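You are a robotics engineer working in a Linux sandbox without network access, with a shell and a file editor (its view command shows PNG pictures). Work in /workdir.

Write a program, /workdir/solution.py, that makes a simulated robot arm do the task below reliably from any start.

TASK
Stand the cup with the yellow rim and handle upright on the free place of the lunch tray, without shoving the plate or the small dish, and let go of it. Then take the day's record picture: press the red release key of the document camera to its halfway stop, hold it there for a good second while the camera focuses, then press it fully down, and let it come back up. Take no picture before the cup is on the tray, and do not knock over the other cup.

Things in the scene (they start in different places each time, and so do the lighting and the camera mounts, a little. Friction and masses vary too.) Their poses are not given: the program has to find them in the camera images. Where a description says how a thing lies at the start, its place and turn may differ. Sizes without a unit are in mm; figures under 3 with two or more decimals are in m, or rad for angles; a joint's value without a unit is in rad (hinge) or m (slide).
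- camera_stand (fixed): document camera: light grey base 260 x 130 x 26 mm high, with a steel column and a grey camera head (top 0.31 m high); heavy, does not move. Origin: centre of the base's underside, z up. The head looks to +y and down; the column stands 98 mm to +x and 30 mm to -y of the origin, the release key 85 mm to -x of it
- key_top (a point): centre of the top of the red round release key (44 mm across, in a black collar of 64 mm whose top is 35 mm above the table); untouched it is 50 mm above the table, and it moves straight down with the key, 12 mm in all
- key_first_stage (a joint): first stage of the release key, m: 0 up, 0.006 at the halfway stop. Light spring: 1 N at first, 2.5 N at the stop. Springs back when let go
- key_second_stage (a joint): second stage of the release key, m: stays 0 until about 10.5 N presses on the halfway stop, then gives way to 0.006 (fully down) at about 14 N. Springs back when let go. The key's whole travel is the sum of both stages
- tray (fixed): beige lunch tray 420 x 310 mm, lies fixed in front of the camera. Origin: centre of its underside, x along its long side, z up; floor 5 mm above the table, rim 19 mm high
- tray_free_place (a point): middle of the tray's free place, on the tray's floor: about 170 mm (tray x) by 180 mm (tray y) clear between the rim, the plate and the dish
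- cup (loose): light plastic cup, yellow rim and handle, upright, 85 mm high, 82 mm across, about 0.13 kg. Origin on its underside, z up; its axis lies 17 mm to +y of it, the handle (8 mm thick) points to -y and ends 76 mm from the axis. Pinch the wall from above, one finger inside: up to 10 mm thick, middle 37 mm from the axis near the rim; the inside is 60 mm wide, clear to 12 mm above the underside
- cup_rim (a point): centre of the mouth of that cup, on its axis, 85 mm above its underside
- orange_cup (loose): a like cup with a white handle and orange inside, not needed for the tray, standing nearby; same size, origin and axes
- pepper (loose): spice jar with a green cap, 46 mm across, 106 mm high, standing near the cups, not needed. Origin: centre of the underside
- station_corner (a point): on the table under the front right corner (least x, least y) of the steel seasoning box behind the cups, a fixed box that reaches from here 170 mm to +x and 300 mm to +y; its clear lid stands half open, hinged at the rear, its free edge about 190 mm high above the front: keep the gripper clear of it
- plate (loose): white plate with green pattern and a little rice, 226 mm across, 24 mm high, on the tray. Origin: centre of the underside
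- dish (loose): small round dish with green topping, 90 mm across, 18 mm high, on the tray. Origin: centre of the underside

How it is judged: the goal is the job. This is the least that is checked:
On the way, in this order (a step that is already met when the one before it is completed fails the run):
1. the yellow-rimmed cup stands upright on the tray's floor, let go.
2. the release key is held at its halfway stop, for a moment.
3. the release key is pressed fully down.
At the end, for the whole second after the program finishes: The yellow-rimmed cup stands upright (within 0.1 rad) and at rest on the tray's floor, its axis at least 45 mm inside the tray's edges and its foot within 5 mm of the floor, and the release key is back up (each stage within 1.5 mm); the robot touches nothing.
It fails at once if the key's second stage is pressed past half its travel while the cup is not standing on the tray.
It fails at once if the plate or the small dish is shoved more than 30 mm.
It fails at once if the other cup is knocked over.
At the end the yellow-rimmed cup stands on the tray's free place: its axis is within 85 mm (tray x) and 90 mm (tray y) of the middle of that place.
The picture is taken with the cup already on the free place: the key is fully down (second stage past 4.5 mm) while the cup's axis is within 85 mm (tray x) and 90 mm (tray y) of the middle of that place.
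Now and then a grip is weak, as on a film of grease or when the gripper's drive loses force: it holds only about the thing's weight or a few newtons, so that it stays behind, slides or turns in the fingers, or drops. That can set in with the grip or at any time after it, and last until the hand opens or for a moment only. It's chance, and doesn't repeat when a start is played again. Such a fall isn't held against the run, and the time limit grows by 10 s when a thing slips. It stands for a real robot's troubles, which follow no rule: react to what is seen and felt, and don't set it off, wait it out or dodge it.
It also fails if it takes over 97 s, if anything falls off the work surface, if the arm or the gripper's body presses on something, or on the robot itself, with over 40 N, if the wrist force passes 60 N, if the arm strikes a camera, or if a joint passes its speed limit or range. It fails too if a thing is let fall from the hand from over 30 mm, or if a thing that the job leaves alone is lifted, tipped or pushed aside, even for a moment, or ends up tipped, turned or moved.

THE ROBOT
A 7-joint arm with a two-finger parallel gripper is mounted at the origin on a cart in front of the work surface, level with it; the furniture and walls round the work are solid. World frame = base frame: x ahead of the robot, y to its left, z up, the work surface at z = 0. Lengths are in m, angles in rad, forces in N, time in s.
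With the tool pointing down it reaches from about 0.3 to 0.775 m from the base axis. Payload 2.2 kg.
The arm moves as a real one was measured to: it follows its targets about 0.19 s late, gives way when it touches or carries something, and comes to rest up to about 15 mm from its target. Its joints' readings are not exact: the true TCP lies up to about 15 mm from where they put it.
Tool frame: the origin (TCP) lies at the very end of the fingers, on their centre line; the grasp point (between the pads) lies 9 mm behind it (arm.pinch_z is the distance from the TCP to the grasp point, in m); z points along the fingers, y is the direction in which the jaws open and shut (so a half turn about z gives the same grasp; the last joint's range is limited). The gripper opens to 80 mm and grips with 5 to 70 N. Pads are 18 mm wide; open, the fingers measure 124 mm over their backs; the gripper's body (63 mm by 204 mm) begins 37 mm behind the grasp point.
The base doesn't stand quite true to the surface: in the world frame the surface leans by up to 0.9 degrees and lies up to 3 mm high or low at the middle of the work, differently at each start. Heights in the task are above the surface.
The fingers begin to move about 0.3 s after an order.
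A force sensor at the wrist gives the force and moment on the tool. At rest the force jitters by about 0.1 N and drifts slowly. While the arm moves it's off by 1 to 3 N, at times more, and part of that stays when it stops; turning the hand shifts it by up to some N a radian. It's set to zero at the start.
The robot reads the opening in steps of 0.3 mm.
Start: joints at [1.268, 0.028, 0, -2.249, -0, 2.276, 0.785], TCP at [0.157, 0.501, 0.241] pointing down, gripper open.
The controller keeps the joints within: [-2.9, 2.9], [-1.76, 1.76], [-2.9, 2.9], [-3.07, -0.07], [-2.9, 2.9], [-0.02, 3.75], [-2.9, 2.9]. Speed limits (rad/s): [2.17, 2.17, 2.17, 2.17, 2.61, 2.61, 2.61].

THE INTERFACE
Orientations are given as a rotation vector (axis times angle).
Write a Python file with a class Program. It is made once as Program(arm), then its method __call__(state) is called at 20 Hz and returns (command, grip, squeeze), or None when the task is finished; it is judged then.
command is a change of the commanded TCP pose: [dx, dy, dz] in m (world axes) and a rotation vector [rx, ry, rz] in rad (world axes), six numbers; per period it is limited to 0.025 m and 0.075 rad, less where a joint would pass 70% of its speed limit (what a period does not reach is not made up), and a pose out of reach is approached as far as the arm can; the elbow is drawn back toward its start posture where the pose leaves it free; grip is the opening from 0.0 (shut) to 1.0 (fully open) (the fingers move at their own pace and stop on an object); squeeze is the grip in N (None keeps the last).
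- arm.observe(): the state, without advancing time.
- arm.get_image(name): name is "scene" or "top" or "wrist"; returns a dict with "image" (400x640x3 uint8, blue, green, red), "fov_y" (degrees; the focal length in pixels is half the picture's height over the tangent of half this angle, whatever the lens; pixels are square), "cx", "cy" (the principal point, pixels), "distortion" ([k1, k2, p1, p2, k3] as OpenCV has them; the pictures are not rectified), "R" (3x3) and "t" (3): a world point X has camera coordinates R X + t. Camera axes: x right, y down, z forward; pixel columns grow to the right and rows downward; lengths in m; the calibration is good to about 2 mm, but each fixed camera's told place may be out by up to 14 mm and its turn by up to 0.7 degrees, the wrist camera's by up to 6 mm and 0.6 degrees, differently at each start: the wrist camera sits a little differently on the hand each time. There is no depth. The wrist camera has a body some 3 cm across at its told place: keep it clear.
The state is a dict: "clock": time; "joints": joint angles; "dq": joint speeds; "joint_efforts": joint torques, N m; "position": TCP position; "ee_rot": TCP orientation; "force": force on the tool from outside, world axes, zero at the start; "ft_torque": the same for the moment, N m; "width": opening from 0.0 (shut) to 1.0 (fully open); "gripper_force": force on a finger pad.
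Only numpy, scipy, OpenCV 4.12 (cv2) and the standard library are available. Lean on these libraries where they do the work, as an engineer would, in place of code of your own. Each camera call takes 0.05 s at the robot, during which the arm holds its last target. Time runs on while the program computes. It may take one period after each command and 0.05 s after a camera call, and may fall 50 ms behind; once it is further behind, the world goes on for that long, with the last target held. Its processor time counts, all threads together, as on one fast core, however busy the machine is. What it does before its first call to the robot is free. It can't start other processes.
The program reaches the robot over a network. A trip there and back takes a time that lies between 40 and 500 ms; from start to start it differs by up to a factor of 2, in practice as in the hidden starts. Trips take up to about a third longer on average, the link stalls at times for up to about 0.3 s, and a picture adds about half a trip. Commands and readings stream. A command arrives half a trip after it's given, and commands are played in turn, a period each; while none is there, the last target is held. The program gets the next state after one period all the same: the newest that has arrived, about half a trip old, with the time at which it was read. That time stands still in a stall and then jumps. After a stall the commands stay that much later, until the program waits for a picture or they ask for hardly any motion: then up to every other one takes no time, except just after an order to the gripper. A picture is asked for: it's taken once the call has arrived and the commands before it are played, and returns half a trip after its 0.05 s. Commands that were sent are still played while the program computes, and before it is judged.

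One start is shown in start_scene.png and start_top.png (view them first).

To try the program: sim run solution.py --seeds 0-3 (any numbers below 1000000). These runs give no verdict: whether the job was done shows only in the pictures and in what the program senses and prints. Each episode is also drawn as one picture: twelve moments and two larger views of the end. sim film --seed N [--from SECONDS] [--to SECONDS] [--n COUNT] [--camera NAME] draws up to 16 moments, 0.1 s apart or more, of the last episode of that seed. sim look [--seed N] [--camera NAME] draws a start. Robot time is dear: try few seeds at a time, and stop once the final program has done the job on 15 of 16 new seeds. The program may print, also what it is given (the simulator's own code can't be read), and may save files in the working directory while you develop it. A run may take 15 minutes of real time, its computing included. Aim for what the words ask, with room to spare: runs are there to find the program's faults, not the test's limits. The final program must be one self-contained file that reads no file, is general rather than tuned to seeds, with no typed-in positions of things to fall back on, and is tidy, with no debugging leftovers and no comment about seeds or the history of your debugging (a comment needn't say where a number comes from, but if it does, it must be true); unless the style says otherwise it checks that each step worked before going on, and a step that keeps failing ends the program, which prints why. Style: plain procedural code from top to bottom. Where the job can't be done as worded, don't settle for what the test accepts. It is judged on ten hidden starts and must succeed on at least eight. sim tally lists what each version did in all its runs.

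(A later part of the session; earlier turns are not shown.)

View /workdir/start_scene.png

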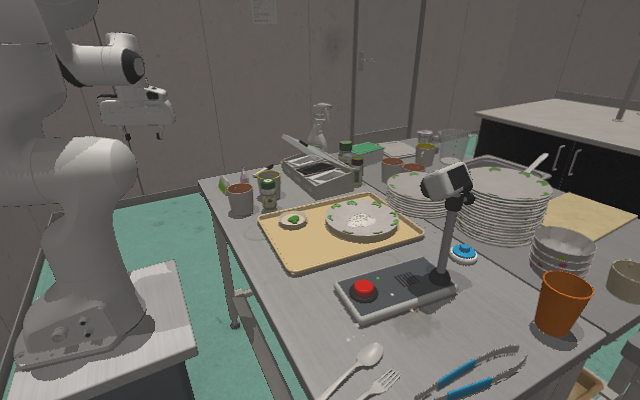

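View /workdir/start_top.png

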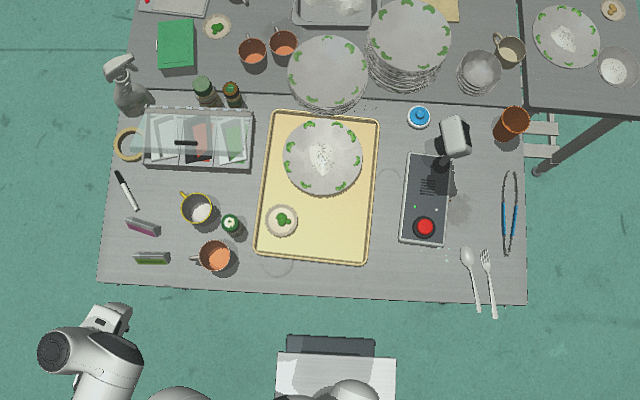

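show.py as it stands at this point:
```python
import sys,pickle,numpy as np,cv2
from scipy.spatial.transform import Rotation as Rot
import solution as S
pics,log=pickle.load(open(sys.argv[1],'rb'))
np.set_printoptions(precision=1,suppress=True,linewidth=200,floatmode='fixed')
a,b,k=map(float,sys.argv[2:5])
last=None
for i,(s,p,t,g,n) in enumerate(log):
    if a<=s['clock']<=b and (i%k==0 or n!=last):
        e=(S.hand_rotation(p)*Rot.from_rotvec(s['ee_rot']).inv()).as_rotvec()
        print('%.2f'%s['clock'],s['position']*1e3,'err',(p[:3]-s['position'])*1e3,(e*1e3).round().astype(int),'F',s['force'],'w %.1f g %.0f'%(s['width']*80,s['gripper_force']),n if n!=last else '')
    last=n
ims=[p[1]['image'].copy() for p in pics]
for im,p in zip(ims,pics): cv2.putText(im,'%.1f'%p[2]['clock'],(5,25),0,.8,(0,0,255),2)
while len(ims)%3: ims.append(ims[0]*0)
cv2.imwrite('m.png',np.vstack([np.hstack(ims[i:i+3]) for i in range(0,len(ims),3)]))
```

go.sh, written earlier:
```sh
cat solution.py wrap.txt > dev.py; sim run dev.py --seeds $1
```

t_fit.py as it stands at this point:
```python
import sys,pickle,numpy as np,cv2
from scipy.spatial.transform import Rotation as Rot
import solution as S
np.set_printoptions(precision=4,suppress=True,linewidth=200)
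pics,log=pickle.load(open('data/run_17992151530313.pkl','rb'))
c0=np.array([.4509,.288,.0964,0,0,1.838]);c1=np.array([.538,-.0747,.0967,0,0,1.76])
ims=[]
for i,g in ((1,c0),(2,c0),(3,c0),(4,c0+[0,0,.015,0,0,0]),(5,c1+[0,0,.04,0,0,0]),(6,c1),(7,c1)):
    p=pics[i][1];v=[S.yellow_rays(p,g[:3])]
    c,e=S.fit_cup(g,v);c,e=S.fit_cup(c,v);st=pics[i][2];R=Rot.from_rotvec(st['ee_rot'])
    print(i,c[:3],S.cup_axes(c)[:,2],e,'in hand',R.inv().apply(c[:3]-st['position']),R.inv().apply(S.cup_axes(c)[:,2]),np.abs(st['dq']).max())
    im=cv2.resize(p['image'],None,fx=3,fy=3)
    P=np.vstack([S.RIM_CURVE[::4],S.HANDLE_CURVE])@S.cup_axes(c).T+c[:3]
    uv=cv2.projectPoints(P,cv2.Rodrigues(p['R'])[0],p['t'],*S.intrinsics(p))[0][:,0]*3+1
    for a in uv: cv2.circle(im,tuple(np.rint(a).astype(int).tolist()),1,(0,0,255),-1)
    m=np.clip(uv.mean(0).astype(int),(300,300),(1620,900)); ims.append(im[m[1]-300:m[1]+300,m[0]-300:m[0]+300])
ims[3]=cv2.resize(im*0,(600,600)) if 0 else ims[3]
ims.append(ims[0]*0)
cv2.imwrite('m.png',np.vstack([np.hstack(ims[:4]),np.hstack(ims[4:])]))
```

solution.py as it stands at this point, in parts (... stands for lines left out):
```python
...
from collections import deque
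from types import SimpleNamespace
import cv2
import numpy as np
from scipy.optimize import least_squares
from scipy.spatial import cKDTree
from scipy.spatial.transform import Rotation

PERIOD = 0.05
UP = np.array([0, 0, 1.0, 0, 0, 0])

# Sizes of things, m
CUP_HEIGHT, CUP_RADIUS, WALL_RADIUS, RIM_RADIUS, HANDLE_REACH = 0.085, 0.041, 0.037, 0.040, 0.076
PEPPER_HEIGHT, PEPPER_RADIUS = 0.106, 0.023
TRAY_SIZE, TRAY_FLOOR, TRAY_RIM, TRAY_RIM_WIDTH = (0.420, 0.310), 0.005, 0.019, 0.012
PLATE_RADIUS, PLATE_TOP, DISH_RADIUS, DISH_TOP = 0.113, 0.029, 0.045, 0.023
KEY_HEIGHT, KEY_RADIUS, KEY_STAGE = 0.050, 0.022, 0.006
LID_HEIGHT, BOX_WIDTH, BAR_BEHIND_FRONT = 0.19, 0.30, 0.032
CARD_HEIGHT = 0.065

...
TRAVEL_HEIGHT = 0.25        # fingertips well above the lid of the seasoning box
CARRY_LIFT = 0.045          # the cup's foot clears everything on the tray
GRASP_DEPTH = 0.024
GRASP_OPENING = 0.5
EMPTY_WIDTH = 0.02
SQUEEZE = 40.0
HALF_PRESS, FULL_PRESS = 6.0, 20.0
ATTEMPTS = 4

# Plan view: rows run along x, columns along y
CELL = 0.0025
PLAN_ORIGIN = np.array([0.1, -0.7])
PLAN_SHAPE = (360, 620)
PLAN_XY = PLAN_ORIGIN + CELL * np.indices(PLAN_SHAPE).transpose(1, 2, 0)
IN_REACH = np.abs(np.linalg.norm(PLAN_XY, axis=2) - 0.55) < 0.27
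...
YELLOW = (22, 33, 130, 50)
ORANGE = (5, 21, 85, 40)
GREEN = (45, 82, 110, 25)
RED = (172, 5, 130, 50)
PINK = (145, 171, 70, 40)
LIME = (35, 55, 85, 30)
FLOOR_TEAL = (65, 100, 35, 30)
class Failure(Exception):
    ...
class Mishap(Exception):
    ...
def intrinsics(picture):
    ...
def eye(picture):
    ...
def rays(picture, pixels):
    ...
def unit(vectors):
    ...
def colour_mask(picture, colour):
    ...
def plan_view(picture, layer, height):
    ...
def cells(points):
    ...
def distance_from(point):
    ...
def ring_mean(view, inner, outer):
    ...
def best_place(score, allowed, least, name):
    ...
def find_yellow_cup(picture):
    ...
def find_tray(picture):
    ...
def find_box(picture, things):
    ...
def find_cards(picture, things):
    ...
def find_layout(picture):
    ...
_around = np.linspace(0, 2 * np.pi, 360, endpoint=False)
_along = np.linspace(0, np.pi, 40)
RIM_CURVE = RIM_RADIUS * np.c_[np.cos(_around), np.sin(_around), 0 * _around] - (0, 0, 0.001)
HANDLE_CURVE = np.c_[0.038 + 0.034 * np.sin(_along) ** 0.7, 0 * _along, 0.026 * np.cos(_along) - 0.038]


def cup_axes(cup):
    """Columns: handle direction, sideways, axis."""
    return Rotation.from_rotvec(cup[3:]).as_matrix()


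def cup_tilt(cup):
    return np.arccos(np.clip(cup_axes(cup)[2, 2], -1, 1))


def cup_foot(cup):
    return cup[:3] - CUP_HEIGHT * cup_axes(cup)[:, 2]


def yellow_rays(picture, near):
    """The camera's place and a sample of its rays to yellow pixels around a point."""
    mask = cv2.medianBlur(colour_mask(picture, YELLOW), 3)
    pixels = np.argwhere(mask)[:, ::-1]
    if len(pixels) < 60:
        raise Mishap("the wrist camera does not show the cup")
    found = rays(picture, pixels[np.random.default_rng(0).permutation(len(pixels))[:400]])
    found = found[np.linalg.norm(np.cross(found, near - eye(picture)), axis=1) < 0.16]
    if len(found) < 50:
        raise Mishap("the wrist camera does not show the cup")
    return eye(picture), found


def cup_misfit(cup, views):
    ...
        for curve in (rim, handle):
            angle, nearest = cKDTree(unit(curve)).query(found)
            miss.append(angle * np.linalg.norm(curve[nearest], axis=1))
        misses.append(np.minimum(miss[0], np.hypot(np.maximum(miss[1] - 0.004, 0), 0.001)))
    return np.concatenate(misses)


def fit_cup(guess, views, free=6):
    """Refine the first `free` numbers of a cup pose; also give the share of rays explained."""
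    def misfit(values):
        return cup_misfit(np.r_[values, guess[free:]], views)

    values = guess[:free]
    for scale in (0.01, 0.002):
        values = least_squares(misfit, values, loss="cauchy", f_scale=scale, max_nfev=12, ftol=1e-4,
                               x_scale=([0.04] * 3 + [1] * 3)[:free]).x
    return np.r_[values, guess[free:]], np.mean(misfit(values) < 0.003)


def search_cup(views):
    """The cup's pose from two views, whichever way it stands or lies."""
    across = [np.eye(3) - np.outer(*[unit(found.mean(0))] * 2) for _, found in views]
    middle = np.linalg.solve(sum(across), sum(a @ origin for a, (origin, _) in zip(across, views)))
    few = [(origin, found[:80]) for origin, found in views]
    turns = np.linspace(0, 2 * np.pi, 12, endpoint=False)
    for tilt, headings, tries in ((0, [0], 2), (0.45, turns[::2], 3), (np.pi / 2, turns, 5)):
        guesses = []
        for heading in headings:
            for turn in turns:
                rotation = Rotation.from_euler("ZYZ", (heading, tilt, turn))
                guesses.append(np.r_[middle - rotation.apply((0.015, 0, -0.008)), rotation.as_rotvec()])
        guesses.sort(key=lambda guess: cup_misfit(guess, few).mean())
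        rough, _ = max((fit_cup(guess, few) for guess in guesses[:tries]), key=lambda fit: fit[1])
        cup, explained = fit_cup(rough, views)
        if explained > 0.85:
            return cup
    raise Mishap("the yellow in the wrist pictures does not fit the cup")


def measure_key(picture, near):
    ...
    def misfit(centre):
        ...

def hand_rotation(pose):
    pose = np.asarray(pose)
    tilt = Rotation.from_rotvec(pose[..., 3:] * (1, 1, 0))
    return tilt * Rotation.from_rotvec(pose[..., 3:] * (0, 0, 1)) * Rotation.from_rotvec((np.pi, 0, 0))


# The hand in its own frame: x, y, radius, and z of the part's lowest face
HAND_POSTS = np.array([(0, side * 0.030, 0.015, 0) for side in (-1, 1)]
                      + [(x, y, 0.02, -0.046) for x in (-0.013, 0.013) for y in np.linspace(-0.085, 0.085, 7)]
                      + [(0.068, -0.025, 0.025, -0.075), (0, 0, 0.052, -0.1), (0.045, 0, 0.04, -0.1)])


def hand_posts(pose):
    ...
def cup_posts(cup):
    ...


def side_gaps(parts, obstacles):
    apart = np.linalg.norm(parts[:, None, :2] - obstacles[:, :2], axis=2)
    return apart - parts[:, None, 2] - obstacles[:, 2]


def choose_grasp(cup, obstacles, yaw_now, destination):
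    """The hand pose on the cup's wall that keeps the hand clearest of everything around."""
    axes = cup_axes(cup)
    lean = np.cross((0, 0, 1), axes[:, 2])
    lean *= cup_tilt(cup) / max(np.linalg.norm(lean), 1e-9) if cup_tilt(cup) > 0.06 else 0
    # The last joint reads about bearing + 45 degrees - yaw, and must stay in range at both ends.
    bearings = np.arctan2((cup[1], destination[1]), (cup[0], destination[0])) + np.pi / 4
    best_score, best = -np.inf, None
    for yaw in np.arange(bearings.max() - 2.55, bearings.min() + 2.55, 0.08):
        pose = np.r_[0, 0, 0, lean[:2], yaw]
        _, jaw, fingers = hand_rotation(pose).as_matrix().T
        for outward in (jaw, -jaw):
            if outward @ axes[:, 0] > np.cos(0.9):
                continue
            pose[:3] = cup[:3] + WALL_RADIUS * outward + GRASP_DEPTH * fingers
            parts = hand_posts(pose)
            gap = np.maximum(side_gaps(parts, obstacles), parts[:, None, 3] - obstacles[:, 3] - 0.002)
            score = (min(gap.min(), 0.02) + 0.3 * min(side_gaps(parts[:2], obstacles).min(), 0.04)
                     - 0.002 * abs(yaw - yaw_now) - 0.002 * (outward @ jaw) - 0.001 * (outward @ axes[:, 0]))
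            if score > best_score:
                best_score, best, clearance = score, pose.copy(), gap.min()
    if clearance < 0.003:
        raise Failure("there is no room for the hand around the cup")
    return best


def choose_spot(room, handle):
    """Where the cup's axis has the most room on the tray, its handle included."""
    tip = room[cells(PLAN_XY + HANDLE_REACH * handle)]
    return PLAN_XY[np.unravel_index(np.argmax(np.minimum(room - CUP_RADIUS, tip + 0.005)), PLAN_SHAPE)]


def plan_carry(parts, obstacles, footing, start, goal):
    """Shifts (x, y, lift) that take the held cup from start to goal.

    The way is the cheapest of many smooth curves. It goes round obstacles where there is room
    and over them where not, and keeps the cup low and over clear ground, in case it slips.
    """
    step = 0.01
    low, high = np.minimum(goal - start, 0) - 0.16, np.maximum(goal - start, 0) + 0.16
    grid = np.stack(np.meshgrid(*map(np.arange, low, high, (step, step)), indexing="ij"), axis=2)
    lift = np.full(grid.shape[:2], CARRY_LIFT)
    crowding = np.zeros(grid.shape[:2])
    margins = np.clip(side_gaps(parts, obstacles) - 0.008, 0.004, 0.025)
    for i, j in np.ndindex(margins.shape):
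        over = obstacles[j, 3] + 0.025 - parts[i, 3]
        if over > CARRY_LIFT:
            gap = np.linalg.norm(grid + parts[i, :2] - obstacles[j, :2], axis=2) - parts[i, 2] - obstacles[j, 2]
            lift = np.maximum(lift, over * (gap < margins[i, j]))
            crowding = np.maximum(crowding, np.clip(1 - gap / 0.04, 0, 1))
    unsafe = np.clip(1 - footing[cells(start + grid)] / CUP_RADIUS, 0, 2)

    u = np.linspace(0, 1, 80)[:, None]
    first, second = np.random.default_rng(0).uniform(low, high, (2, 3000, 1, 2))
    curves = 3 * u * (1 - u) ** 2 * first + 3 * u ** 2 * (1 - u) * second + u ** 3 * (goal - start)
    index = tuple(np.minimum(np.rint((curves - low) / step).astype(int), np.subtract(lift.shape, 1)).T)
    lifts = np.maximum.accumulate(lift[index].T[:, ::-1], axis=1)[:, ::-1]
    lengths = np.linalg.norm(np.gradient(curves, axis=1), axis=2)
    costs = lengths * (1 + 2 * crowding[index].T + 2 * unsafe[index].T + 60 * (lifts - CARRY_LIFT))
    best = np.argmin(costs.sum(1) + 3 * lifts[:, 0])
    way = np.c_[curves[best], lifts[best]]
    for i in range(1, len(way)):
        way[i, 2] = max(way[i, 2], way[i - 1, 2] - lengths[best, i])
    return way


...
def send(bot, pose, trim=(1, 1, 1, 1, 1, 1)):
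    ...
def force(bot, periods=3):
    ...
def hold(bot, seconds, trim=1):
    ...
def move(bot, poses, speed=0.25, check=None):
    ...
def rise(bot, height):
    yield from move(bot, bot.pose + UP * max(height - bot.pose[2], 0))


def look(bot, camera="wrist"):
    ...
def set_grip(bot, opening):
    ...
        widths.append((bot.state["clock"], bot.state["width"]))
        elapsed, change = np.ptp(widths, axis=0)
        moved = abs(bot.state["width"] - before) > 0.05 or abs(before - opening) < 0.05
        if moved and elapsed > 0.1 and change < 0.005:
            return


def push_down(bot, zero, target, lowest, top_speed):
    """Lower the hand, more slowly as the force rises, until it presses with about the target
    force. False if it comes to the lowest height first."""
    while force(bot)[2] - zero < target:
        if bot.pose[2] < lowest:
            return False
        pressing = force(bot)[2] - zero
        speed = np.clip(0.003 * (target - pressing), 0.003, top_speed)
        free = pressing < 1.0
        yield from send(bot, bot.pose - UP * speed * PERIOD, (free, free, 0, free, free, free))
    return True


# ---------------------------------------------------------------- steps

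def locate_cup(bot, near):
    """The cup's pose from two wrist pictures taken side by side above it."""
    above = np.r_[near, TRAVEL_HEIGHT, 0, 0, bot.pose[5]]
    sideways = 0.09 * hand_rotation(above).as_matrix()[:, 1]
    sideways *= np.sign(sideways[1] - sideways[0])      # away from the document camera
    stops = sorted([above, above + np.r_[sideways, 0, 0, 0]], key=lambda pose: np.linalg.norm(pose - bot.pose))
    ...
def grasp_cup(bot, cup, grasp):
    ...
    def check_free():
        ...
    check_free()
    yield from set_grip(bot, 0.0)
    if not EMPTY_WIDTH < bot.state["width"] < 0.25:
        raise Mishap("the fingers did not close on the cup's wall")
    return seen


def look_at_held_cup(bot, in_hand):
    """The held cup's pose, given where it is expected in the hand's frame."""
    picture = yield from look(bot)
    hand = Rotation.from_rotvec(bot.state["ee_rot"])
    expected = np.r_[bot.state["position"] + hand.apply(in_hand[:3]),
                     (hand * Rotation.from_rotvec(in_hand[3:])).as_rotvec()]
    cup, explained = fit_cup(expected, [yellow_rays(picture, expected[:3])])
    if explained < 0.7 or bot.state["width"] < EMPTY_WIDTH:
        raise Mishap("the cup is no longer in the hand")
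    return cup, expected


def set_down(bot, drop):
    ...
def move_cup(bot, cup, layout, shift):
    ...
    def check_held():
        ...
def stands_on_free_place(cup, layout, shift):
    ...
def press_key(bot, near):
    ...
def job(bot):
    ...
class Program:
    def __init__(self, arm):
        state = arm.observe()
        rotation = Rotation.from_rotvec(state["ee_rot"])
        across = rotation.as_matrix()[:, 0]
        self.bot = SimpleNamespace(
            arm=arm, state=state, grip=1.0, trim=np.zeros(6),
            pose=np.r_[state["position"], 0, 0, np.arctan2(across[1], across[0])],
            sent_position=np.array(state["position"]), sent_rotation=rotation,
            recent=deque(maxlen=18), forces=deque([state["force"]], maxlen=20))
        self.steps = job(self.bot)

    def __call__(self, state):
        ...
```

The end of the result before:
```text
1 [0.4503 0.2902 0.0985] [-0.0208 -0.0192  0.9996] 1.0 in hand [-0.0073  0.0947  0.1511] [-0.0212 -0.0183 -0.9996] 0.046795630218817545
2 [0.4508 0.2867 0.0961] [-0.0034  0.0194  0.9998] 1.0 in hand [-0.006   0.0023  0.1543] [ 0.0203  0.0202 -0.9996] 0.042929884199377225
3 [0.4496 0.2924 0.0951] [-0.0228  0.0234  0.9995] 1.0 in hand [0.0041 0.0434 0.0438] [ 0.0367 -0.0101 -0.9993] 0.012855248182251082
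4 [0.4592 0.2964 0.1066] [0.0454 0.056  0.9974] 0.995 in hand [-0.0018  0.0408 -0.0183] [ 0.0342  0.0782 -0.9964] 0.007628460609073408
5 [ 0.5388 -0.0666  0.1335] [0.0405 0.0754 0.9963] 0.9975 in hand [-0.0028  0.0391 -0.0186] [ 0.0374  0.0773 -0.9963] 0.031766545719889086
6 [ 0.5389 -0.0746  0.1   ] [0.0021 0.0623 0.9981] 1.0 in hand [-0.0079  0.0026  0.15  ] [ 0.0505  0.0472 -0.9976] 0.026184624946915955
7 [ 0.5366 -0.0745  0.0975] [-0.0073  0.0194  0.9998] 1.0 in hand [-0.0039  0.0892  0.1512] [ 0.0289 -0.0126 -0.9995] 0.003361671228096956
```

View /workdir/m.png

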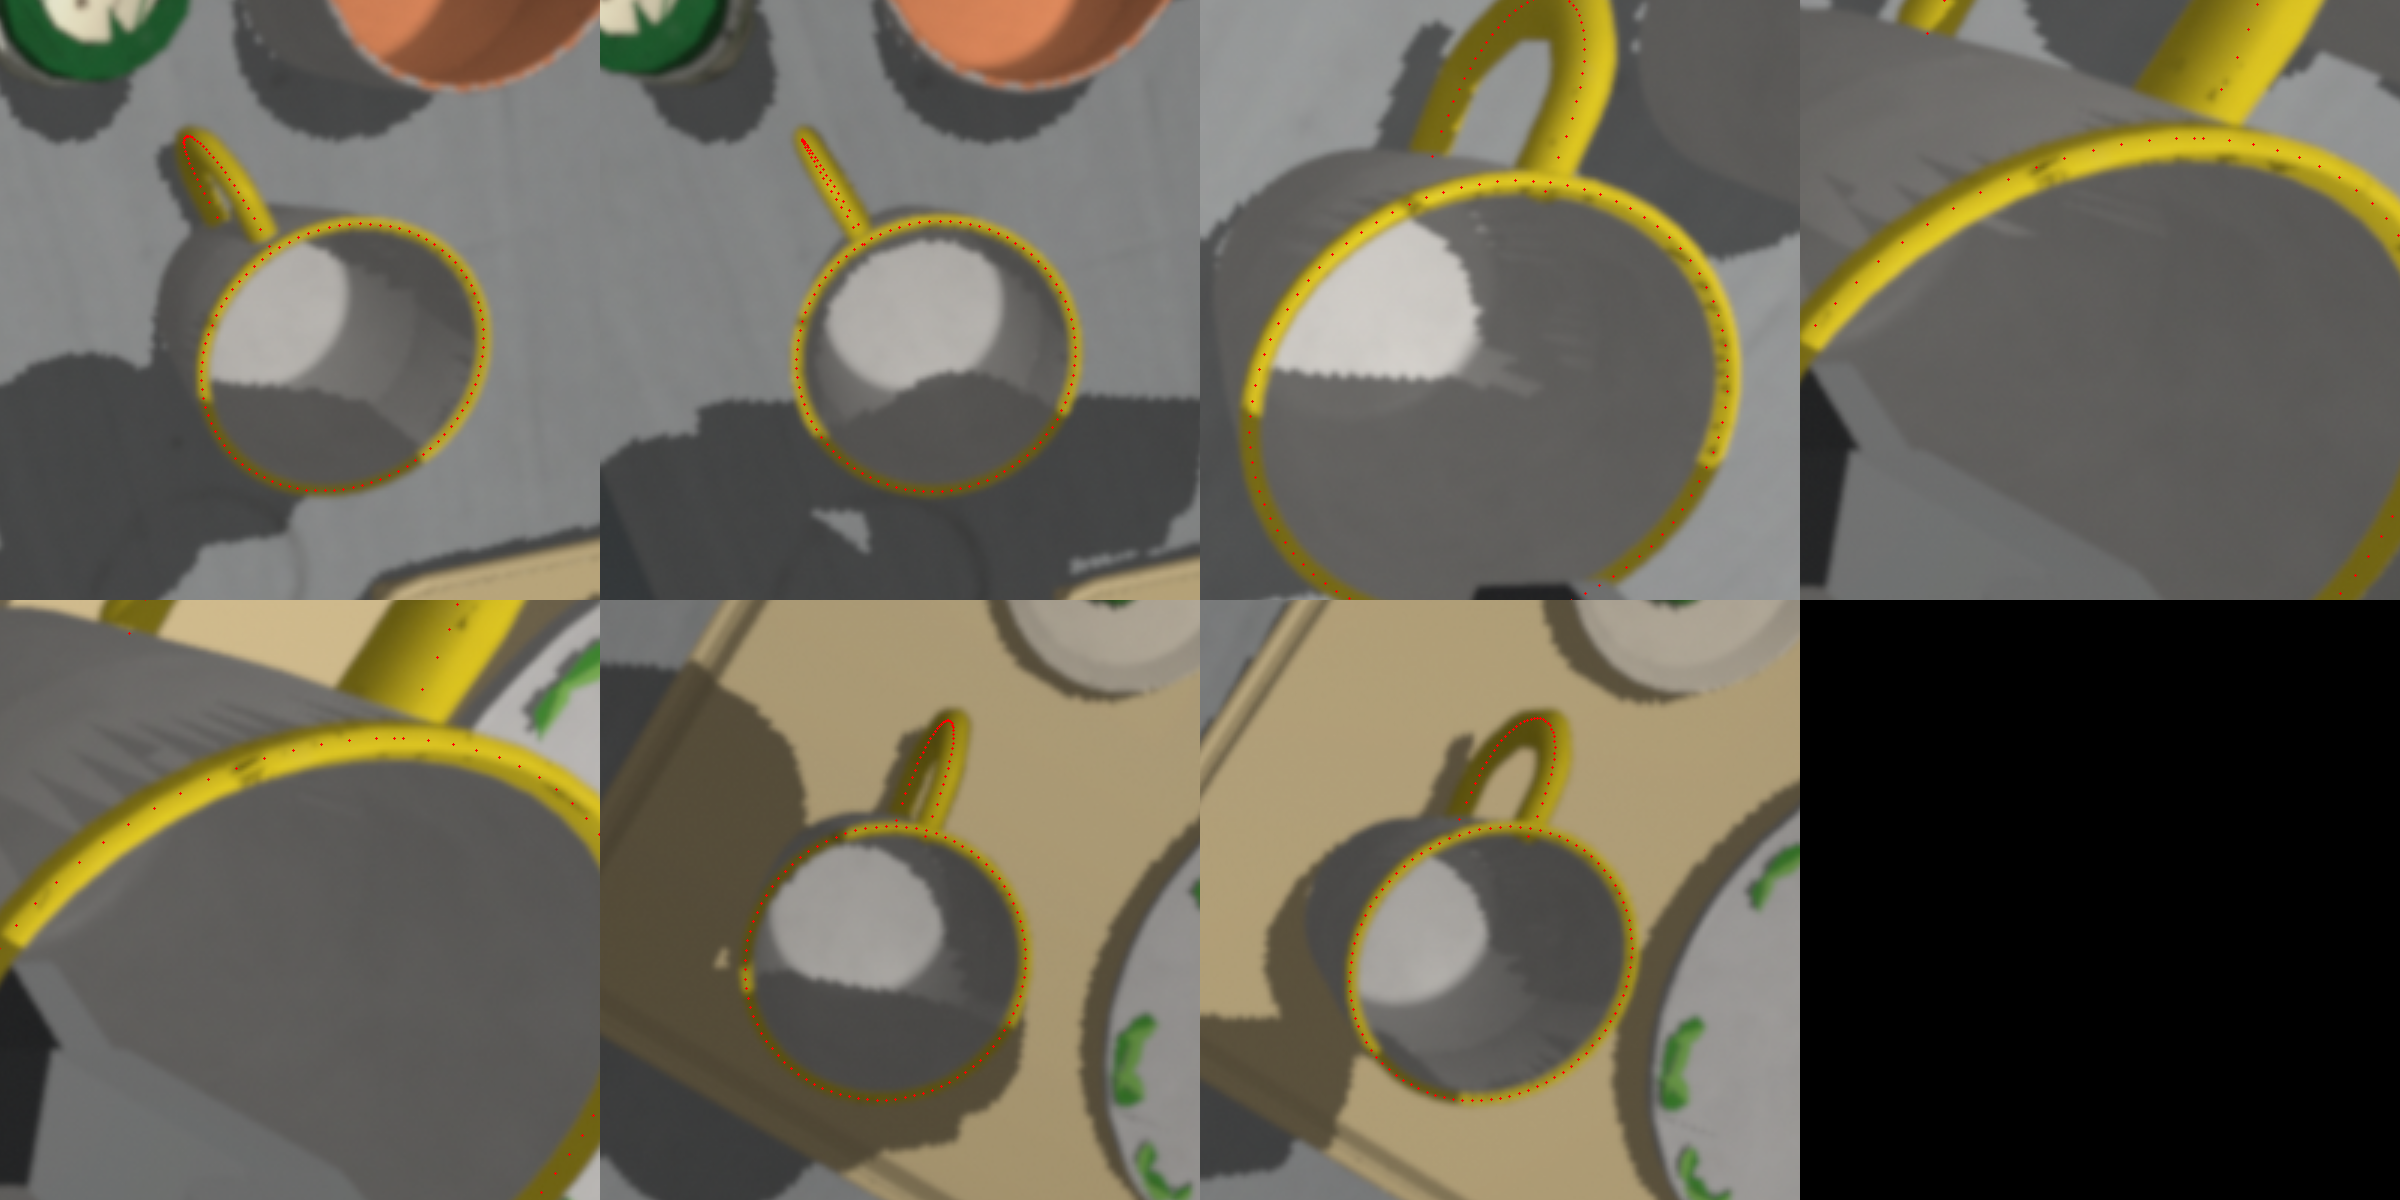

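```bash
cd /workdir; python3 - <<'E'
s=open('solution.py').read()
def between(a,b,new):
    global s
    i=s.index(a); j=s.index(b,i); s=s[:i]+new+s[j:]
s=s.replace("PEPPER_HEIGHT, PEPPER_RADIUS =","WALL_FLARE = 0.08           # rad, slope of the cup's wall\nPEPPER_HEIGHT, PEPPER_RADIUS =",1)
s=s.replace("ATTEMPTS = 4","UPRIGHT = 0.12              # rad; a cup that seems to lean less than this stands on its foot\nATTEMPTS = 4")
between("def cup_tilt","def cup_foot",'''def cup_tilt(cup):
    return np.arccos(np.clip(cup_axes(cup)[2, 2], -1, 1))


def lean_of(axis):
    """The level rotation vector that takes the vertical to the axis."""
    hinge = np.cross((0, 0, 1), axis)
    return hinge * np.arccos(np.clip(axis[2], -1, 1)) / max(np.linalg.norm(hinge), 1e-9)


def carried(cup, rotation, offset):
    """The cup's pose after a rotation about the origin and then a shift."""
    return np.r_[rotation.apply(cup[:3]) + offset, (rotation * Rotation.from_rotvec(cup[3:])).as_rotvec()]


''')
between("def fit_cup","def search_cup",'''def fit_cup(guess, views, free=6):
    """Refine the first `free` numbers of a cup pose; also give the share of rays explained.
    The second camera's place may give a little, as the joint readings are not exact."""
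    def misfit(values):
        slack = np.r_[0, 0, 0, values[free:]].reshape(-1, 3)
        eased = [(origin + give, found) for (origin, found), give in zip(views, slack)]
        return np.r_[cup_misfit(np.r_[values[:free], guess[free:]], eased), 0.5 * values[free:]]

    values = np.r_[guess[:free], np.zeros(3 * len(views) - 3)]
    sizes = np.r_[([0.04] * 3 + [1] * 3)[:free], np.full(len(values) - free, 0.01)]
    for scale in (0.01, 0.002):
        values = least_squares(misfit, values, loss="cauchy", f_scale=scale, x_scale=sizes, max_nfev=12, ftol=1e-4).x
    return np.r_[values[:free], guess[free:]], np.mean(misfit(values) < 0.003)


''')
between("def choose_grasp","def choose_spot",'''def choose_grasp(cup, obstacles, yaw_now, destination):
    """The hand pose on the cup's wall that keeps the hand clearest of everything around."""
    handle, _, axis = cup_axes(cup).T
    if cup_tilt(cup) < UPRIGHT:
        axis = UP[:3]
    # The last joint reads about bearing + 45 degrees - yaw, and must stay in range at both ends.
    bearings = np.arctan2((cup[1], destination[1]), (cup[0], destination[0])) + np.pi / 4
    options = []
    for yaw in np.arange(bearings.max() - 2.55, bearings.min() + 2.55, 0.08):
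        jaw = hand_rotation(np.r_[0, 0, 0, lean_of(axis)[:2], yaw]).as_matrix()[:, 1]
        for side in (1, -1):
            outward = side * jaw
            if outward @ handle > np.cos(0.9):
                continue
            pose = np.r_[cup[:3] + WALL_RADIUS * outward - GRASP_DEPTH * axis,
                         lean_of(unit(axis + WALL_FLARE * outward))[:2], yaw]
            parts = hand_posts(pose)
            gap = np.maximum(side_gaps(parts, obstacles), parts[:, None, 3] - obstacles[:, 3] - 0.002).min()
            finger_gap = side_gaps(parts[:2], obstacles).min()
            # Then: little turning, the cup in front of the wrist camera, the handle opposite
            taste = -0.002 * abs(yaw - yaw_now) + 0.002 * side - 0.001 * (outward @ handle)
            options.append((min(gap, 0.02) + 0.3 * min(finger_gap, 0.04) + taste, gap, pose))
    _, gap, pose = max(options, key=lambda option: option[0])
    if gap < 0.003:
        raise Failure("there is no room for the hand around the cup")
    return pose


''')
s=s.replace('''    """Shifts (x, y, lift) that take the held cup from start to goal.
''','''    """The held cup's way from start to goal: shift in x and y, and height of its foot.
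''')
s=s.replace("over = obstacles[j, 3] + 0.025 - parts[i, 3]","over = obstacles[j, 3] + 0.025 - (parts[i, 3] - parts[0, 3])")
between("def push_down","# ---------------------------------------------------------------- steps",'''def push_down(bot, zero, target, lowest, top_speed):
    """Lower the hand, more slowly as the force rises, until it presses with about the target
    force. False if it comes to the lowest height first. It waits while the link stalls."""
    clocks = deque(maxlen=3)
    while (pressing := force(bot)[2] - zero) < target:
        if bot.pose[2] < lowest:
            return False
        stalled = clocks.count(bot.state["clock"]) >= 2
        clocks.append(bot.state["clock"])
        speed = 0 if stalled else np.clip(top_speed * (target - pressing) / min(target, 5), 0.003, top_speed)
        free = pressing < 1.0
        yield from send(bot, bot.pose - UP * speed * PERIOD, (free, free, 0, free, free, free))
    return True


''')
s=s.replace('''    yield from move(bot, bot.pose + UP * max(height - bot.pose[2], 0))''','''    if bot.pose[2] < height:
        yield from move(bot, bot.pose + UP * (height - bot.pose[2]))''')
between("def look_at_held_cup","class Program",'''def holding(bot):
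    return bot.grip == 0 and bot.state["width"] > EMPTY_WIDTH


def check_held(bot):
    if not holding(bot):
        raise Mishap("the cup slipped out of the fingers")


def hand_frame(bot):
    return Rotation.from_rotvec(bot.state["ee_rot"]), bot.state["position"]


def to_hand_frame(bot, cup):
    rotation, position = hand_frame(bot)
    return carried(cup, rotation.inv(), -rotation.inv().apply(position))


def look_at_held_cup(bot, in_hand):
    """The held cup's pose in the hand's frame, given the last one known."""
    picture = yield from look(bot)
    check_held(bot)
    expected = carried(in_hand, *hand_frame(bot))
    cup, explained = fit_cup(expected, [yellow_rays(picture, expected[:3])])
    print("held", bot.state["clock"], explained, (to_hand_frame(bot, cup) - in_hand)[:3].round(4), to_hand_frame(bot, cup)[:3].round(4), cup_axes(cup)[:, 2].round(3))
    if explained < 0.7:
        raise Mishap("the cup does not sit in the hand as it did")
    return to_hand_frame(bot, cup)


def held_at(pose, in_hand):
    return carried(in_hand, hand_rotation(pose), pose[:3])


def levelled(pose, in_hand):
    """The hand pose, tilted so that the held cup hangs upright."""
    cup = held_at(pose, in_hand)
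    if cup_tilt(cup) < UPRIGHT:
        return pose
    return pose - np.r_[0, 0, 0, lean_of(cup_axes(cup)[:, 2])]


def set_down(bot, landing):
    """Lower the hand to about the landing height, until the cup is felt to stand, and let go."""
    if bot.pose[2] > landing + 0.018:
        yield from move(bot, bot.pose - UP * (bot.pose[2] - landing - 0.016), speed=0.1)
    yield from hold(bot, 0.5)
    felt = yield from push_down(bot, force(bot, 6)[2], 4.0, landing - 0.028, 0.018)
    print("set down", felt, bot.state["position"][2] - landing)
    yield from set_grip(bot, GRASP_OPENING)


def move_cup(bot, cup, layout, shift):
    """One try at taking the cup to the free place."""
    obstacles = layout.obstacles + np.r_[shift[:2], 0, shift[2]]
    spot = choose_spot(layout.room, unit(cup_axes(cup)[:2, 0]))
    cup = yield from grasp_cup(bot, cup, choose_grasp(cup, obstacles, bot.pose[5], spot))
    grasp, gripped = bot.pose, to_hand_frame(bot, cup)

    # Lift it a little and see that it has come along
    try:
        yield from move(bot, grasp + UP * 0.03, speed=0.08, check=lambda: check_held(bot))
        in_hand = yield from look_at_held_cup(bot, gripped)
        turned = np.arccos(min(cup_axes(in_hand)[:, 2] @ cup_axes(gripped)[:, 2], 1))
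        if in_hand[2] - gripped[2] > 0.008 or turned > 0.25:
            raise Mishap("the cup slid in the fingers")
    except Mishap:
        if holding(bot):
            yield from set_down(bot, grasp[2])
        raise

    # Carry it
    start = levelled(bot.pose, in_hand)
    cup = held_at(start, in_hand)
    parts = np.vstack([cup_posts(cup), hand_posts(start)])
    way = plan_carry(parts, layout.obstacles + np.r_[shift[:2], 0, 0], layout.footing, cup[:2] - shift[:2], spot)
    poses = start + np.c_[way - (0, 0, cup_foot(cup)[2] - shift[2]), np.zeros((len(way), 3))]
    yield from move(bot, poses[0], speed=0.12, check=lambda: check_held(bot))
    yield from move(bot, poses, speed=0.15, check=lambda: check_held(bot))

    # Stand it on the free place, allowing for any way it has moved in the fingers
    try:
        in_hand = yield from look_at_held_cup(bot, in_hand)
    except Mishap:
        check_held(bot)
    pose = levelled(bot.pose, in_hand)
    to_go = np.r_[spot, TRAY_FLOOR] + shift - cup_foot(held_at(pose, in_hand))
    if np.linalg.norm(np.r_[to_go[:2], 0.1 * (pose - bot.pose)[3:]]) > 0.008:
        yield from move(bot, pose + np.r_[to_go[:2], 0, 0, 0, 0], speed=0.1, check=lambda: check_held(bot))
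    yield from set_down(bot, pose[2] + to_go[2])


def find_cup_again(bot, shift):
    """Look for the cup under the hand, and failing that with the top camera."""
    try:
        return (yield from locate_cup(bot, bot.cup_near))
    except Mishap as mishap:
        print(f"Looking further, as {mishap}.")
    yield from move(bot, bot.home)
    near = find_yellow_cup((yield from look(bot, "top"))) + shift[:2]
    return (yield from locate_cup(bot, near))


def stands_on_free_place(cup, layout, shift):
    foot = cup_foot(cup) - shift
    on_floor = abs(foot[2] - TRAY_FLOOR) < 0.02
    return cup_tilt(cup) < UPRIGHT and on_floor and layout.room[cells(foot[:2])] > CUP_RADIUS + 0.012


def look_at_key(bot, near):
    """The centre of the key's top, seen with the wrist camera straight above it."""
    pose = np.r_[near[:2], near[2] + 0.08, 0, 0, np.clip(bot.pose[5], 0, np.pi / 2)]
    pose[:2] -= hand_rotation(pose).apply(WRIST_CAMERA)[:2]
    bot.grip = 0.0
    yield from move(bot, [pose + UP * 0.07, pose] if bot.pose[2] > pose[2] + 0.07 else pose)
    return measure_key((yield from look(bot)), near)


def hold_halfway(bot, zero):
    """Keep the force between the first stage's spring and the second stage's, for 1.7 s on end."""
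    since = bot.state["clock"]
    for _ in range(round(8 / PERIOD)):
        excess = force(bot)[2] - zero - HALF_PRESS
        if abs(excess) > 2.2:
            since = bot.state["clock"]
        elif bot.state["clock"] - since > 1.7:
            return
        yield from send(bot, bot.pose + UP * np.sign(excess) * 0.002 * PERIOD * (abs(excess) > 1.5), trim=0)
    raise Mishap("the key would not stay at its halfway stop")


def press_key(bot, key):
    """With shut fingers: half press, hold, full press."""
    yield from move(bot, np.r_[key + (0, 0, 0.04), bot.pose[3:]], speed=0.12)
    yield from move(bot, np.r_[key + (0, 0, 0.015), bot.pose[3:]], speed=0.05)
    yield from hold(bot, 0.7)
    zero = force(bot, 5)[2]
    if not (yield from push_down(bot, zero, HALF_PRESS - 1, key[2] - 0.04, 0.011)):
        raise Mishap("the key's halfway stop was not felt")
    yield from hold_halfway(bot, zero)
    halfway = bot.state["position"][2]
    print("half", force(bot)[2] - zero, halfway - key[2])
    if not (yield from push_down(bot, zero, FULL_PRESS, key[2] - 0.08, 0.012)):
        raise Mishap("the key's bottom was not felt")
    yield from hold(bot, 0.5, trim=0)
    travel = halfway - bot.state["position"][2]
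    print("full", force(bot)[2] - zero, travel)
    if not 0.75 * KEY_STAGE < travel < 1.6 * KEY_STAGE:
        raise Mishap(f"the key went {1000 * travel:.1f} mm from its halfway stop, not one stage")


def job(bot):
    # 1. Find everything, then the cup exactly. The difference ties the top camera to the arm.
    layout = find_layout((yield from look(bot, "top")))
    cup = yield from locate_cup(bot, layout.cup)
    shift = cup[:3] - np.r_[layout.cup, CUP_HEIGHT]
    print("cup", cup.round(4), "shift", shift.round(4), cup_tilt(cup))

    # 2. Move the cup, until it is seen to stand on the free place.
    for _ in range(ATTEMPTS):
        if cup_tilt(cup) > 0.7:
            raise Failure("the cup lies on its side")
        try:
            yield from move_cup(bot, cup, layout, shift)
        except Mishap as mishap:
            print(f"Trying again, as {mishap}.", bot.state["clock"])
            bot.grip = GRASP_OPENING
        bot.cup_near = bot.state["position"][:2]
        cup = yield from find_cup_again(bot, shift)
        print("cup", bot.state["clock"], (cup[:3] - shift).round(4), cup_tilt(cup), layout.room[cells(cup[:2] - shift[:2])])
        if stands_on_free_place(cup, layout, shift):
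            break
    else:
        raise Failure("the cup could not be stood on the tray's free place")

    # 3. Take the picture.
    key = np.r_[layout.key, KEY_HEIGHT] + shift
    for _ in range(ATTEMPTS):
        try:
            key = yield from look_at_key(bot, key)
            yield from press_key(bot, key)
            break
        except Mishap as mishap:
            print(f"Trying again, as {mishap}.")
            yield from rise(bot, key[2] + 0.05)
    else:
        raise Failure("the release key could not be pressed")

    # 4. Let the key come back up, and see that it has.
    yield from move(bot, np.r_[key + (0, 0, 0.04), bot.pose[3:]], speed=0.08)
    released = yield from look_at_key(bot, key)
    print("released", released - key)
    if released[2] < key[2] - 0.8 * KEY_STAGE:
        raise Failure("the release key does not seem to have come back up")
    print("Done: the cup stands on the tray and the picture is taken.")


''')
s=s.replace("# The hand in its own frame","WRIST_CAMERA = (0.068, -0.025, -0.092)\n# The hand in its own frame")
s=s.replace("        self.steps = job","        self.bot.home = self.bot.pose\n        self.steps = job")
open('solution.py','w').write(s)
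E
python3 - <<'E'
import pickle,time,numpy as np,solution as S
pics,log=pickle.load(open('data/run_17992151530313.pkl','rb'))
for ii,n in (((1,2),[.45,.29,.085]),((6,7),[.54,-.07,.085])):
  v=[S.yellow_rays(pics[i][1],np.array(n)) for i in ii]
  t=time.process_time();c=S.search_cup(v);print(c,S.cup_axes(c)[:,2],time.process_time()-t)
E
sh go.sh 1-4
```

```text
[ 0.45053491  0.28998553  0.09789855 -0.01378596 -0.01786905  1.83009967] [-0.01890046 -0.00498673  0.99980893] 0.42980821
[ 0.53884008 -0.074613    0.10009755 -0.03761611  0.05527497  1.73080532] [0.00631183 0.05844492 0.99827068] 0.5523877480000001
seed 1: ran (45.18 s, 1.0 s of it while the program computed)
  peaks (forces smoothed over 0.04 s; joint_speed as a share of its limit): {'wrist_N': 24.57, 'joint_speed': 0.39}
  printed:
    cup [ 0.4128  0.2335  0.0939 -0.0258  0.0034  0.5022] shift [ 0.0153 -0.019   0.0089] 0.02572892609301452
    held 13.675 1.0 [ 0.0006 -0.0046 -0.0024] [-0.0013  0.0334 -0.0226] [-0.008  0.039  0.999]
    held 17.8167 1.0 [-0.0025 -0.0006 -0.0007] [-0.0038  0.0329 -0.0233] [-0.019  0.035  0.999]
    set down True -0.00035047134399010527
    cup 26.2917 [ 0.4523 -0.0591  0.0898] 0.041345337097224766 0.06549999862909317
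    half 6.372709844800043 -0.0012463351349122562
    full 21.650561946379625 0.00677505146077436
    released [-0.0005197   0.00079093 -0.00107835]
    Done: the cup stands on the tray and the picture is taken.
    data/run_17992153245360.pkl
seed 2: ran (59.98 s, 1.02 s of it while the program computed)
  peaks (forces smoothed over 0.04 s; joint_speed as a share of its limit): {'wrist_N': 24.2, 'joint_speed': 0.33}
  printed:
    cup [ 0.4122  0.3819  0.0934 -0.0135 -0.053  -1.0741] shift [-0.0003 -0.0131  0.0084] 0.05211063006716226
    Trying again, as the cup slipped out of the fingers. 13.2167
    cup 17.15 [0.4183 0.3924 0.0855] 0.04714309481126812 -0.012000000104308128
    held 26.0833 1.0 [ 0.0002 -0.0003  0.0006] [-0.0001  0.0385 -0.0177] [-0.057 -0.003  0.998]
    held 32.3 1.0 [-0.0019 -0.0001 -0.0013] [-0.002   0.0384 -0.019 ] [-0.069  0.015  0.998]
    set down True -0.0048248472668410425
    cup 41.2667 [ 0.5218 -0.0446  0.0865] 0.01964522970275549 0.08557303442310595
    half 6.537191900377409 9.900258060116518e-05
    full 21.60588818596178 0.0067590849641619224
    released [-0.00019665  0.0010303  -0.00215994]
    Done: the cup stands on the tray and the picture is taken.
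    data/run_17992153246783.pkl
seed 3: stopped at 31.96 s: the arm or the gripper's body pressed on something with over 40 N (gripper body/arm wrist3 on camera_stand_c9) (31.96 s, 0.68 s of it while the program computed)
  peaks (forces smoothed over 0.04 s; joint_speed as a share of its limit): {'wrist_N': 42.31, 'joint_speed': 0.39}
  printed:
    cup [ 0.559   0.415   0.0935 -0.0625  0.0265  2.7175] shift [0.014  0.005  0.0085] 0.04885772004156835
    held 14.5167 1.0 [ 0.0016 -0.0014  0.0005] [-0.0009 -0.0383 -0.017 ] [-0.074  0.002  0.997]
    held 20.6667 1.0 [ 0.0007 -0.0013  0.    ] [-0.0001 -0.0395 -0.017 ] [-0.037  0.002  0.999]
    set down True -0.005778415132967216
    cup 29.425 [ 0.4765 -0.1013  0.0884] 0.04735489758023422 0.07049999386072159
seed 4: ran (45.3 s, 0.88 s of it while the program computed)
  peaks (forces smoothed over 0.04 s; joint_speed as a share of its limit): {'wrist_N': 23.65, 'joint_speed': 0.36}
  printed:
    cup [ 0.5271  0.2552  0.0899 -0.013  -0.0254 -0.4889] shift [ 0.0196 -0.0048  0.0049] 0.028204530946077278
    held 14.5 1.0 [-0.0029  0.0015 -0.0002] [-0.0001 -0.0391 -0.0192] [-0.008 -0.028  1.   ]
    held 18.5833 1.0 [-0.0006  0.0015 -0.0011] [-0.0007 -0.0376 -0.0204] [-0.073 -0.024  0.997]
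    set down True -0.0017173196868160295
    cup 27.025 [ 0.5278 -0.0446  0.0882] 0.03692217511663522 0.08352486044168472
    half 6.380983487497116 0.0063415542410878364
    full 21.041809305063282 0.0068521866869906065
    released [-4.44220874e-04  4.82632902e-04 -8.05463951e-05]
    Done: the cup stands on the tray and the picture is taken.
    data/run_17992153249554.pkl
seed 1 drawn, picture: /workdir/pics/film_6_1.png
seed 2 drawn, picture: /workdir/pics/film_6_2.png
seed 3 drawn, picture: /workdir/pics/film_6_3.png
seed 4 drawn, picture: /workdir/pics/film_6_4.png
4 run
```

```bash
cd /workdir; sim film --seed 3 --from 27 --to 32 --n 8 --camera top; sim film --seed 3 --from 29 --to 32 --n 8; python3 show.py data/run_17992153246783.pkl 10.5 14.5 2
```

View /workdir/pics/film_6_3.png

```text
picture: /workdir/pics/part_0_3.png
picture: /workdir/pics/part_1_3.png
10.50 [371.1 394.0  70.8] err [ 2.1  2.8 -3.3] [ 1  2 -1] F [-0.1 -0.2 -0.1] w 40.0 g 0 
10.59 [371.3 394.3  71.0] err [ 1.9  2.4 -3.6] [ 1  2 -1] F [-0.0 -0.3  0.1] w 40.0 g 0 
10.68 [371.5 394.6  71.1] err [ 1.7  2.2 -3.7] [ 0  2 -1] F [ 0.3 -0.1 -0.1] w 40.0 g 0 
10.73 [371.6 394.8  71.2] err [ 1.6  2.0 -3.7] [ 0  3 -1] F [-0.0 -0.0 -0.1] w 40.0 g 0 
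10.90 [371.9 395.2  71.1] err [ 1.3  1.6 -3.6] [ 0  3 -1] F [ 0.1 -0.2  0.1] w 40.0 g 0 
11.00 [372.0 395.3  71.0] err [ 1.2  1.5 -3.6] [ 0  3 -1] F [ 0.1 -0.2 -0.1] w 40.0 g 0 
11.09 [372.0 395.3  71.0] err [ 1.2  1.5 -3.5] [ 0  3 -1] F [ 0.1 -0.2 -0.1] w 33.9 g 0 
11.19 [372.0 395.3  70.9] err [ 1.2  1.5 -3.5] [ 0  3 -1] F [ 0.2 -0.4 -0.1] w 24.4 g 0 
11.26 [372.0 395.3  70.9] err [ 1.2  1.5 -3.5] [ 0  3 -1] F [ 0.1 -0.3  0.0] w 17.9 g 0 
11.32 [372.0 395.3  70.9] err [ 1.2  1.5 -3.5] [ 0  3 -1] F [ 0.0 -0.4 -0.0] w 11.3 g 0 
11.47 [372.1 395.6  70.7] err [ 1.1  1.1 -3.3] [-1  3 -1] F [-0.4 -0.5 -0.1] w 4.3 g 41 
11.58 [372.1 395.7  70.8] err [ 1.1  1.0 -2.8] [-1  3 -1] F [-0.0 -0.1  0.3] w 4.5 g 17 move_cup/move
11.69 [372.3 396.2  71.1] err [ 0.9  0.6 -0.8] [-1  4 -1] F [-0.2 -0.3  0.3] w 4.3 g 5 
11.78 [372.3 396.2  71.1] err [0.9 0.6 3.4] [-1  4 -1] F [-0.1 -0.0  0.3] w 4.3 g 5 
11.86 [372.3 396.2  71.1] err [0.9 0.6 9.5] [-1  4 -1] F [-0.0 -0.2  0.3] w 4.3 g 5 
11.99 [372.3 396.2  71.1] err [ 0.9  0.6 16.6] [-1  4 -1] F [-0.1 -0.2  0.3] w 4.3 g 5 
12.09 [372.3 396.2  71.1] err [ 0.9  0.6 21.7] [-1  4 -1] F [-0.1 -0.3  0.2] w 4.3 g 5 
12.18 [372.3 396.3  71.1] err [ 0.8  0.5 24.9] [-1  4 -1] F [-0.0 -0.2 -0.2] w 4.3 g 5 
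12.29 [373.0 397.0  71.8] err [ 0.2 -0.2 25.7] [-3  5 -1] F [-0.1 -0.6 -0.4] w 4.3 g 5 
12.35 [373.5 397.6  72.4] err [-0.3 -0.9 25.1] [-4  6 -1] F [ 0.1 -0.5 -0.2] w 4.3 g 5 move_cup/look_at_held_cup/look/hold
12.40 [374.1 398.3  73.3] err [-0.9 -1.6 24.2] [-6  8 -1] F [-0.2 -0.2 -0.3] w 4.3 g 5 
12.43 [374.6 398.9  74.2] err [-1.4 -2.1 23.3] [-7  9 -1] F [-0.4 -0.4 -0.4] w 4.3 g 5 
12.52 [375.7 400.3  77.5] err [-2.5 -3.5 19.9] [-12  13  -1] F [ 0.1 -0.6 -0.7] w 4.0 g 5 
12.70 [377.0 401.8  86.8] err [-3.8 -5.1 12.2] [-17  17   0] F [-0.2 -0.6  0.5] w 3.3 g 5 find_cup_again/locate_cup/rise/move
13.32 [377.4 401.6  93.0] err [-4.2 -4.8 13.5] [-16  16   2] F [-0.0 -0.1 -0.0] w 0.5 g 0 
13.46 [377.4 401.6  93.0] err [-4.2 -4.9 27.0] [-16  16   2] F [-0.1 -0.3  0.1] w 0.5 g 0 
13.56 [377.4 401.6  93.0] err [-4.2 -4.9 46.6] [-16  16   2] F [-0.1 -0.3 -0.0] w 0.5 g 0 
13.65 [377.4 401.6  93.0] err [-4.2 -4.9 70.7] [-16  16   2] F [-0.1 -0.1  0.1] w 0.5 g 0 
13.74 [377.2 401.4  93.0] err [-4.0 -4.7 94.8] [-15  15   2] F [-0.2 -0.3 -0.5] w 0.5 g 0 
13.85 [376.8 401.0  95.0] err [ -3.6  -4.2 112.4] [-12  13   2] F [ 0.0 -0.6 -0.7] w 0.5 g 0 
13.95 [376.4 400.7 100.6] err [ -3.2  -3.9 120.3] [-9 10  3] F [-0.2 -0.0 -0.8] w 5.3 g 0 
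14.05 [376.4 400.7 112.0] err [ -3.2  -4.0 116.5] [-6  8  5] F [ 0.2 -0.1 -0.8] w 14.3 g 0 
14.14 [376.8 401.3 128.5] err [ -3.4  -4.3 102.3] [-1  8  7] F [ 0.6  0.0 -0.5] w 23.4 g 0 find_cup_again/locate_cup/move
14.25 [377.3 402.1 154.4] err [-3.1 -4.1 80.4] [ 7 22 11] F [ 0.0  0.1 -0.4] w 34.2 g 0 
14.35 [377.3 402.3 180.6] err [-1.6 -2.6 61.4] [17 49 14] F [-0.0 -0.3  0.1] w 39.2 g 0 
14.44 [376.7 401.8 202.0] err [ 0.3 -0.8 45.6] [23 72 16] F [ 0.2 -0.3  1.5] w 40.0 g 0
```

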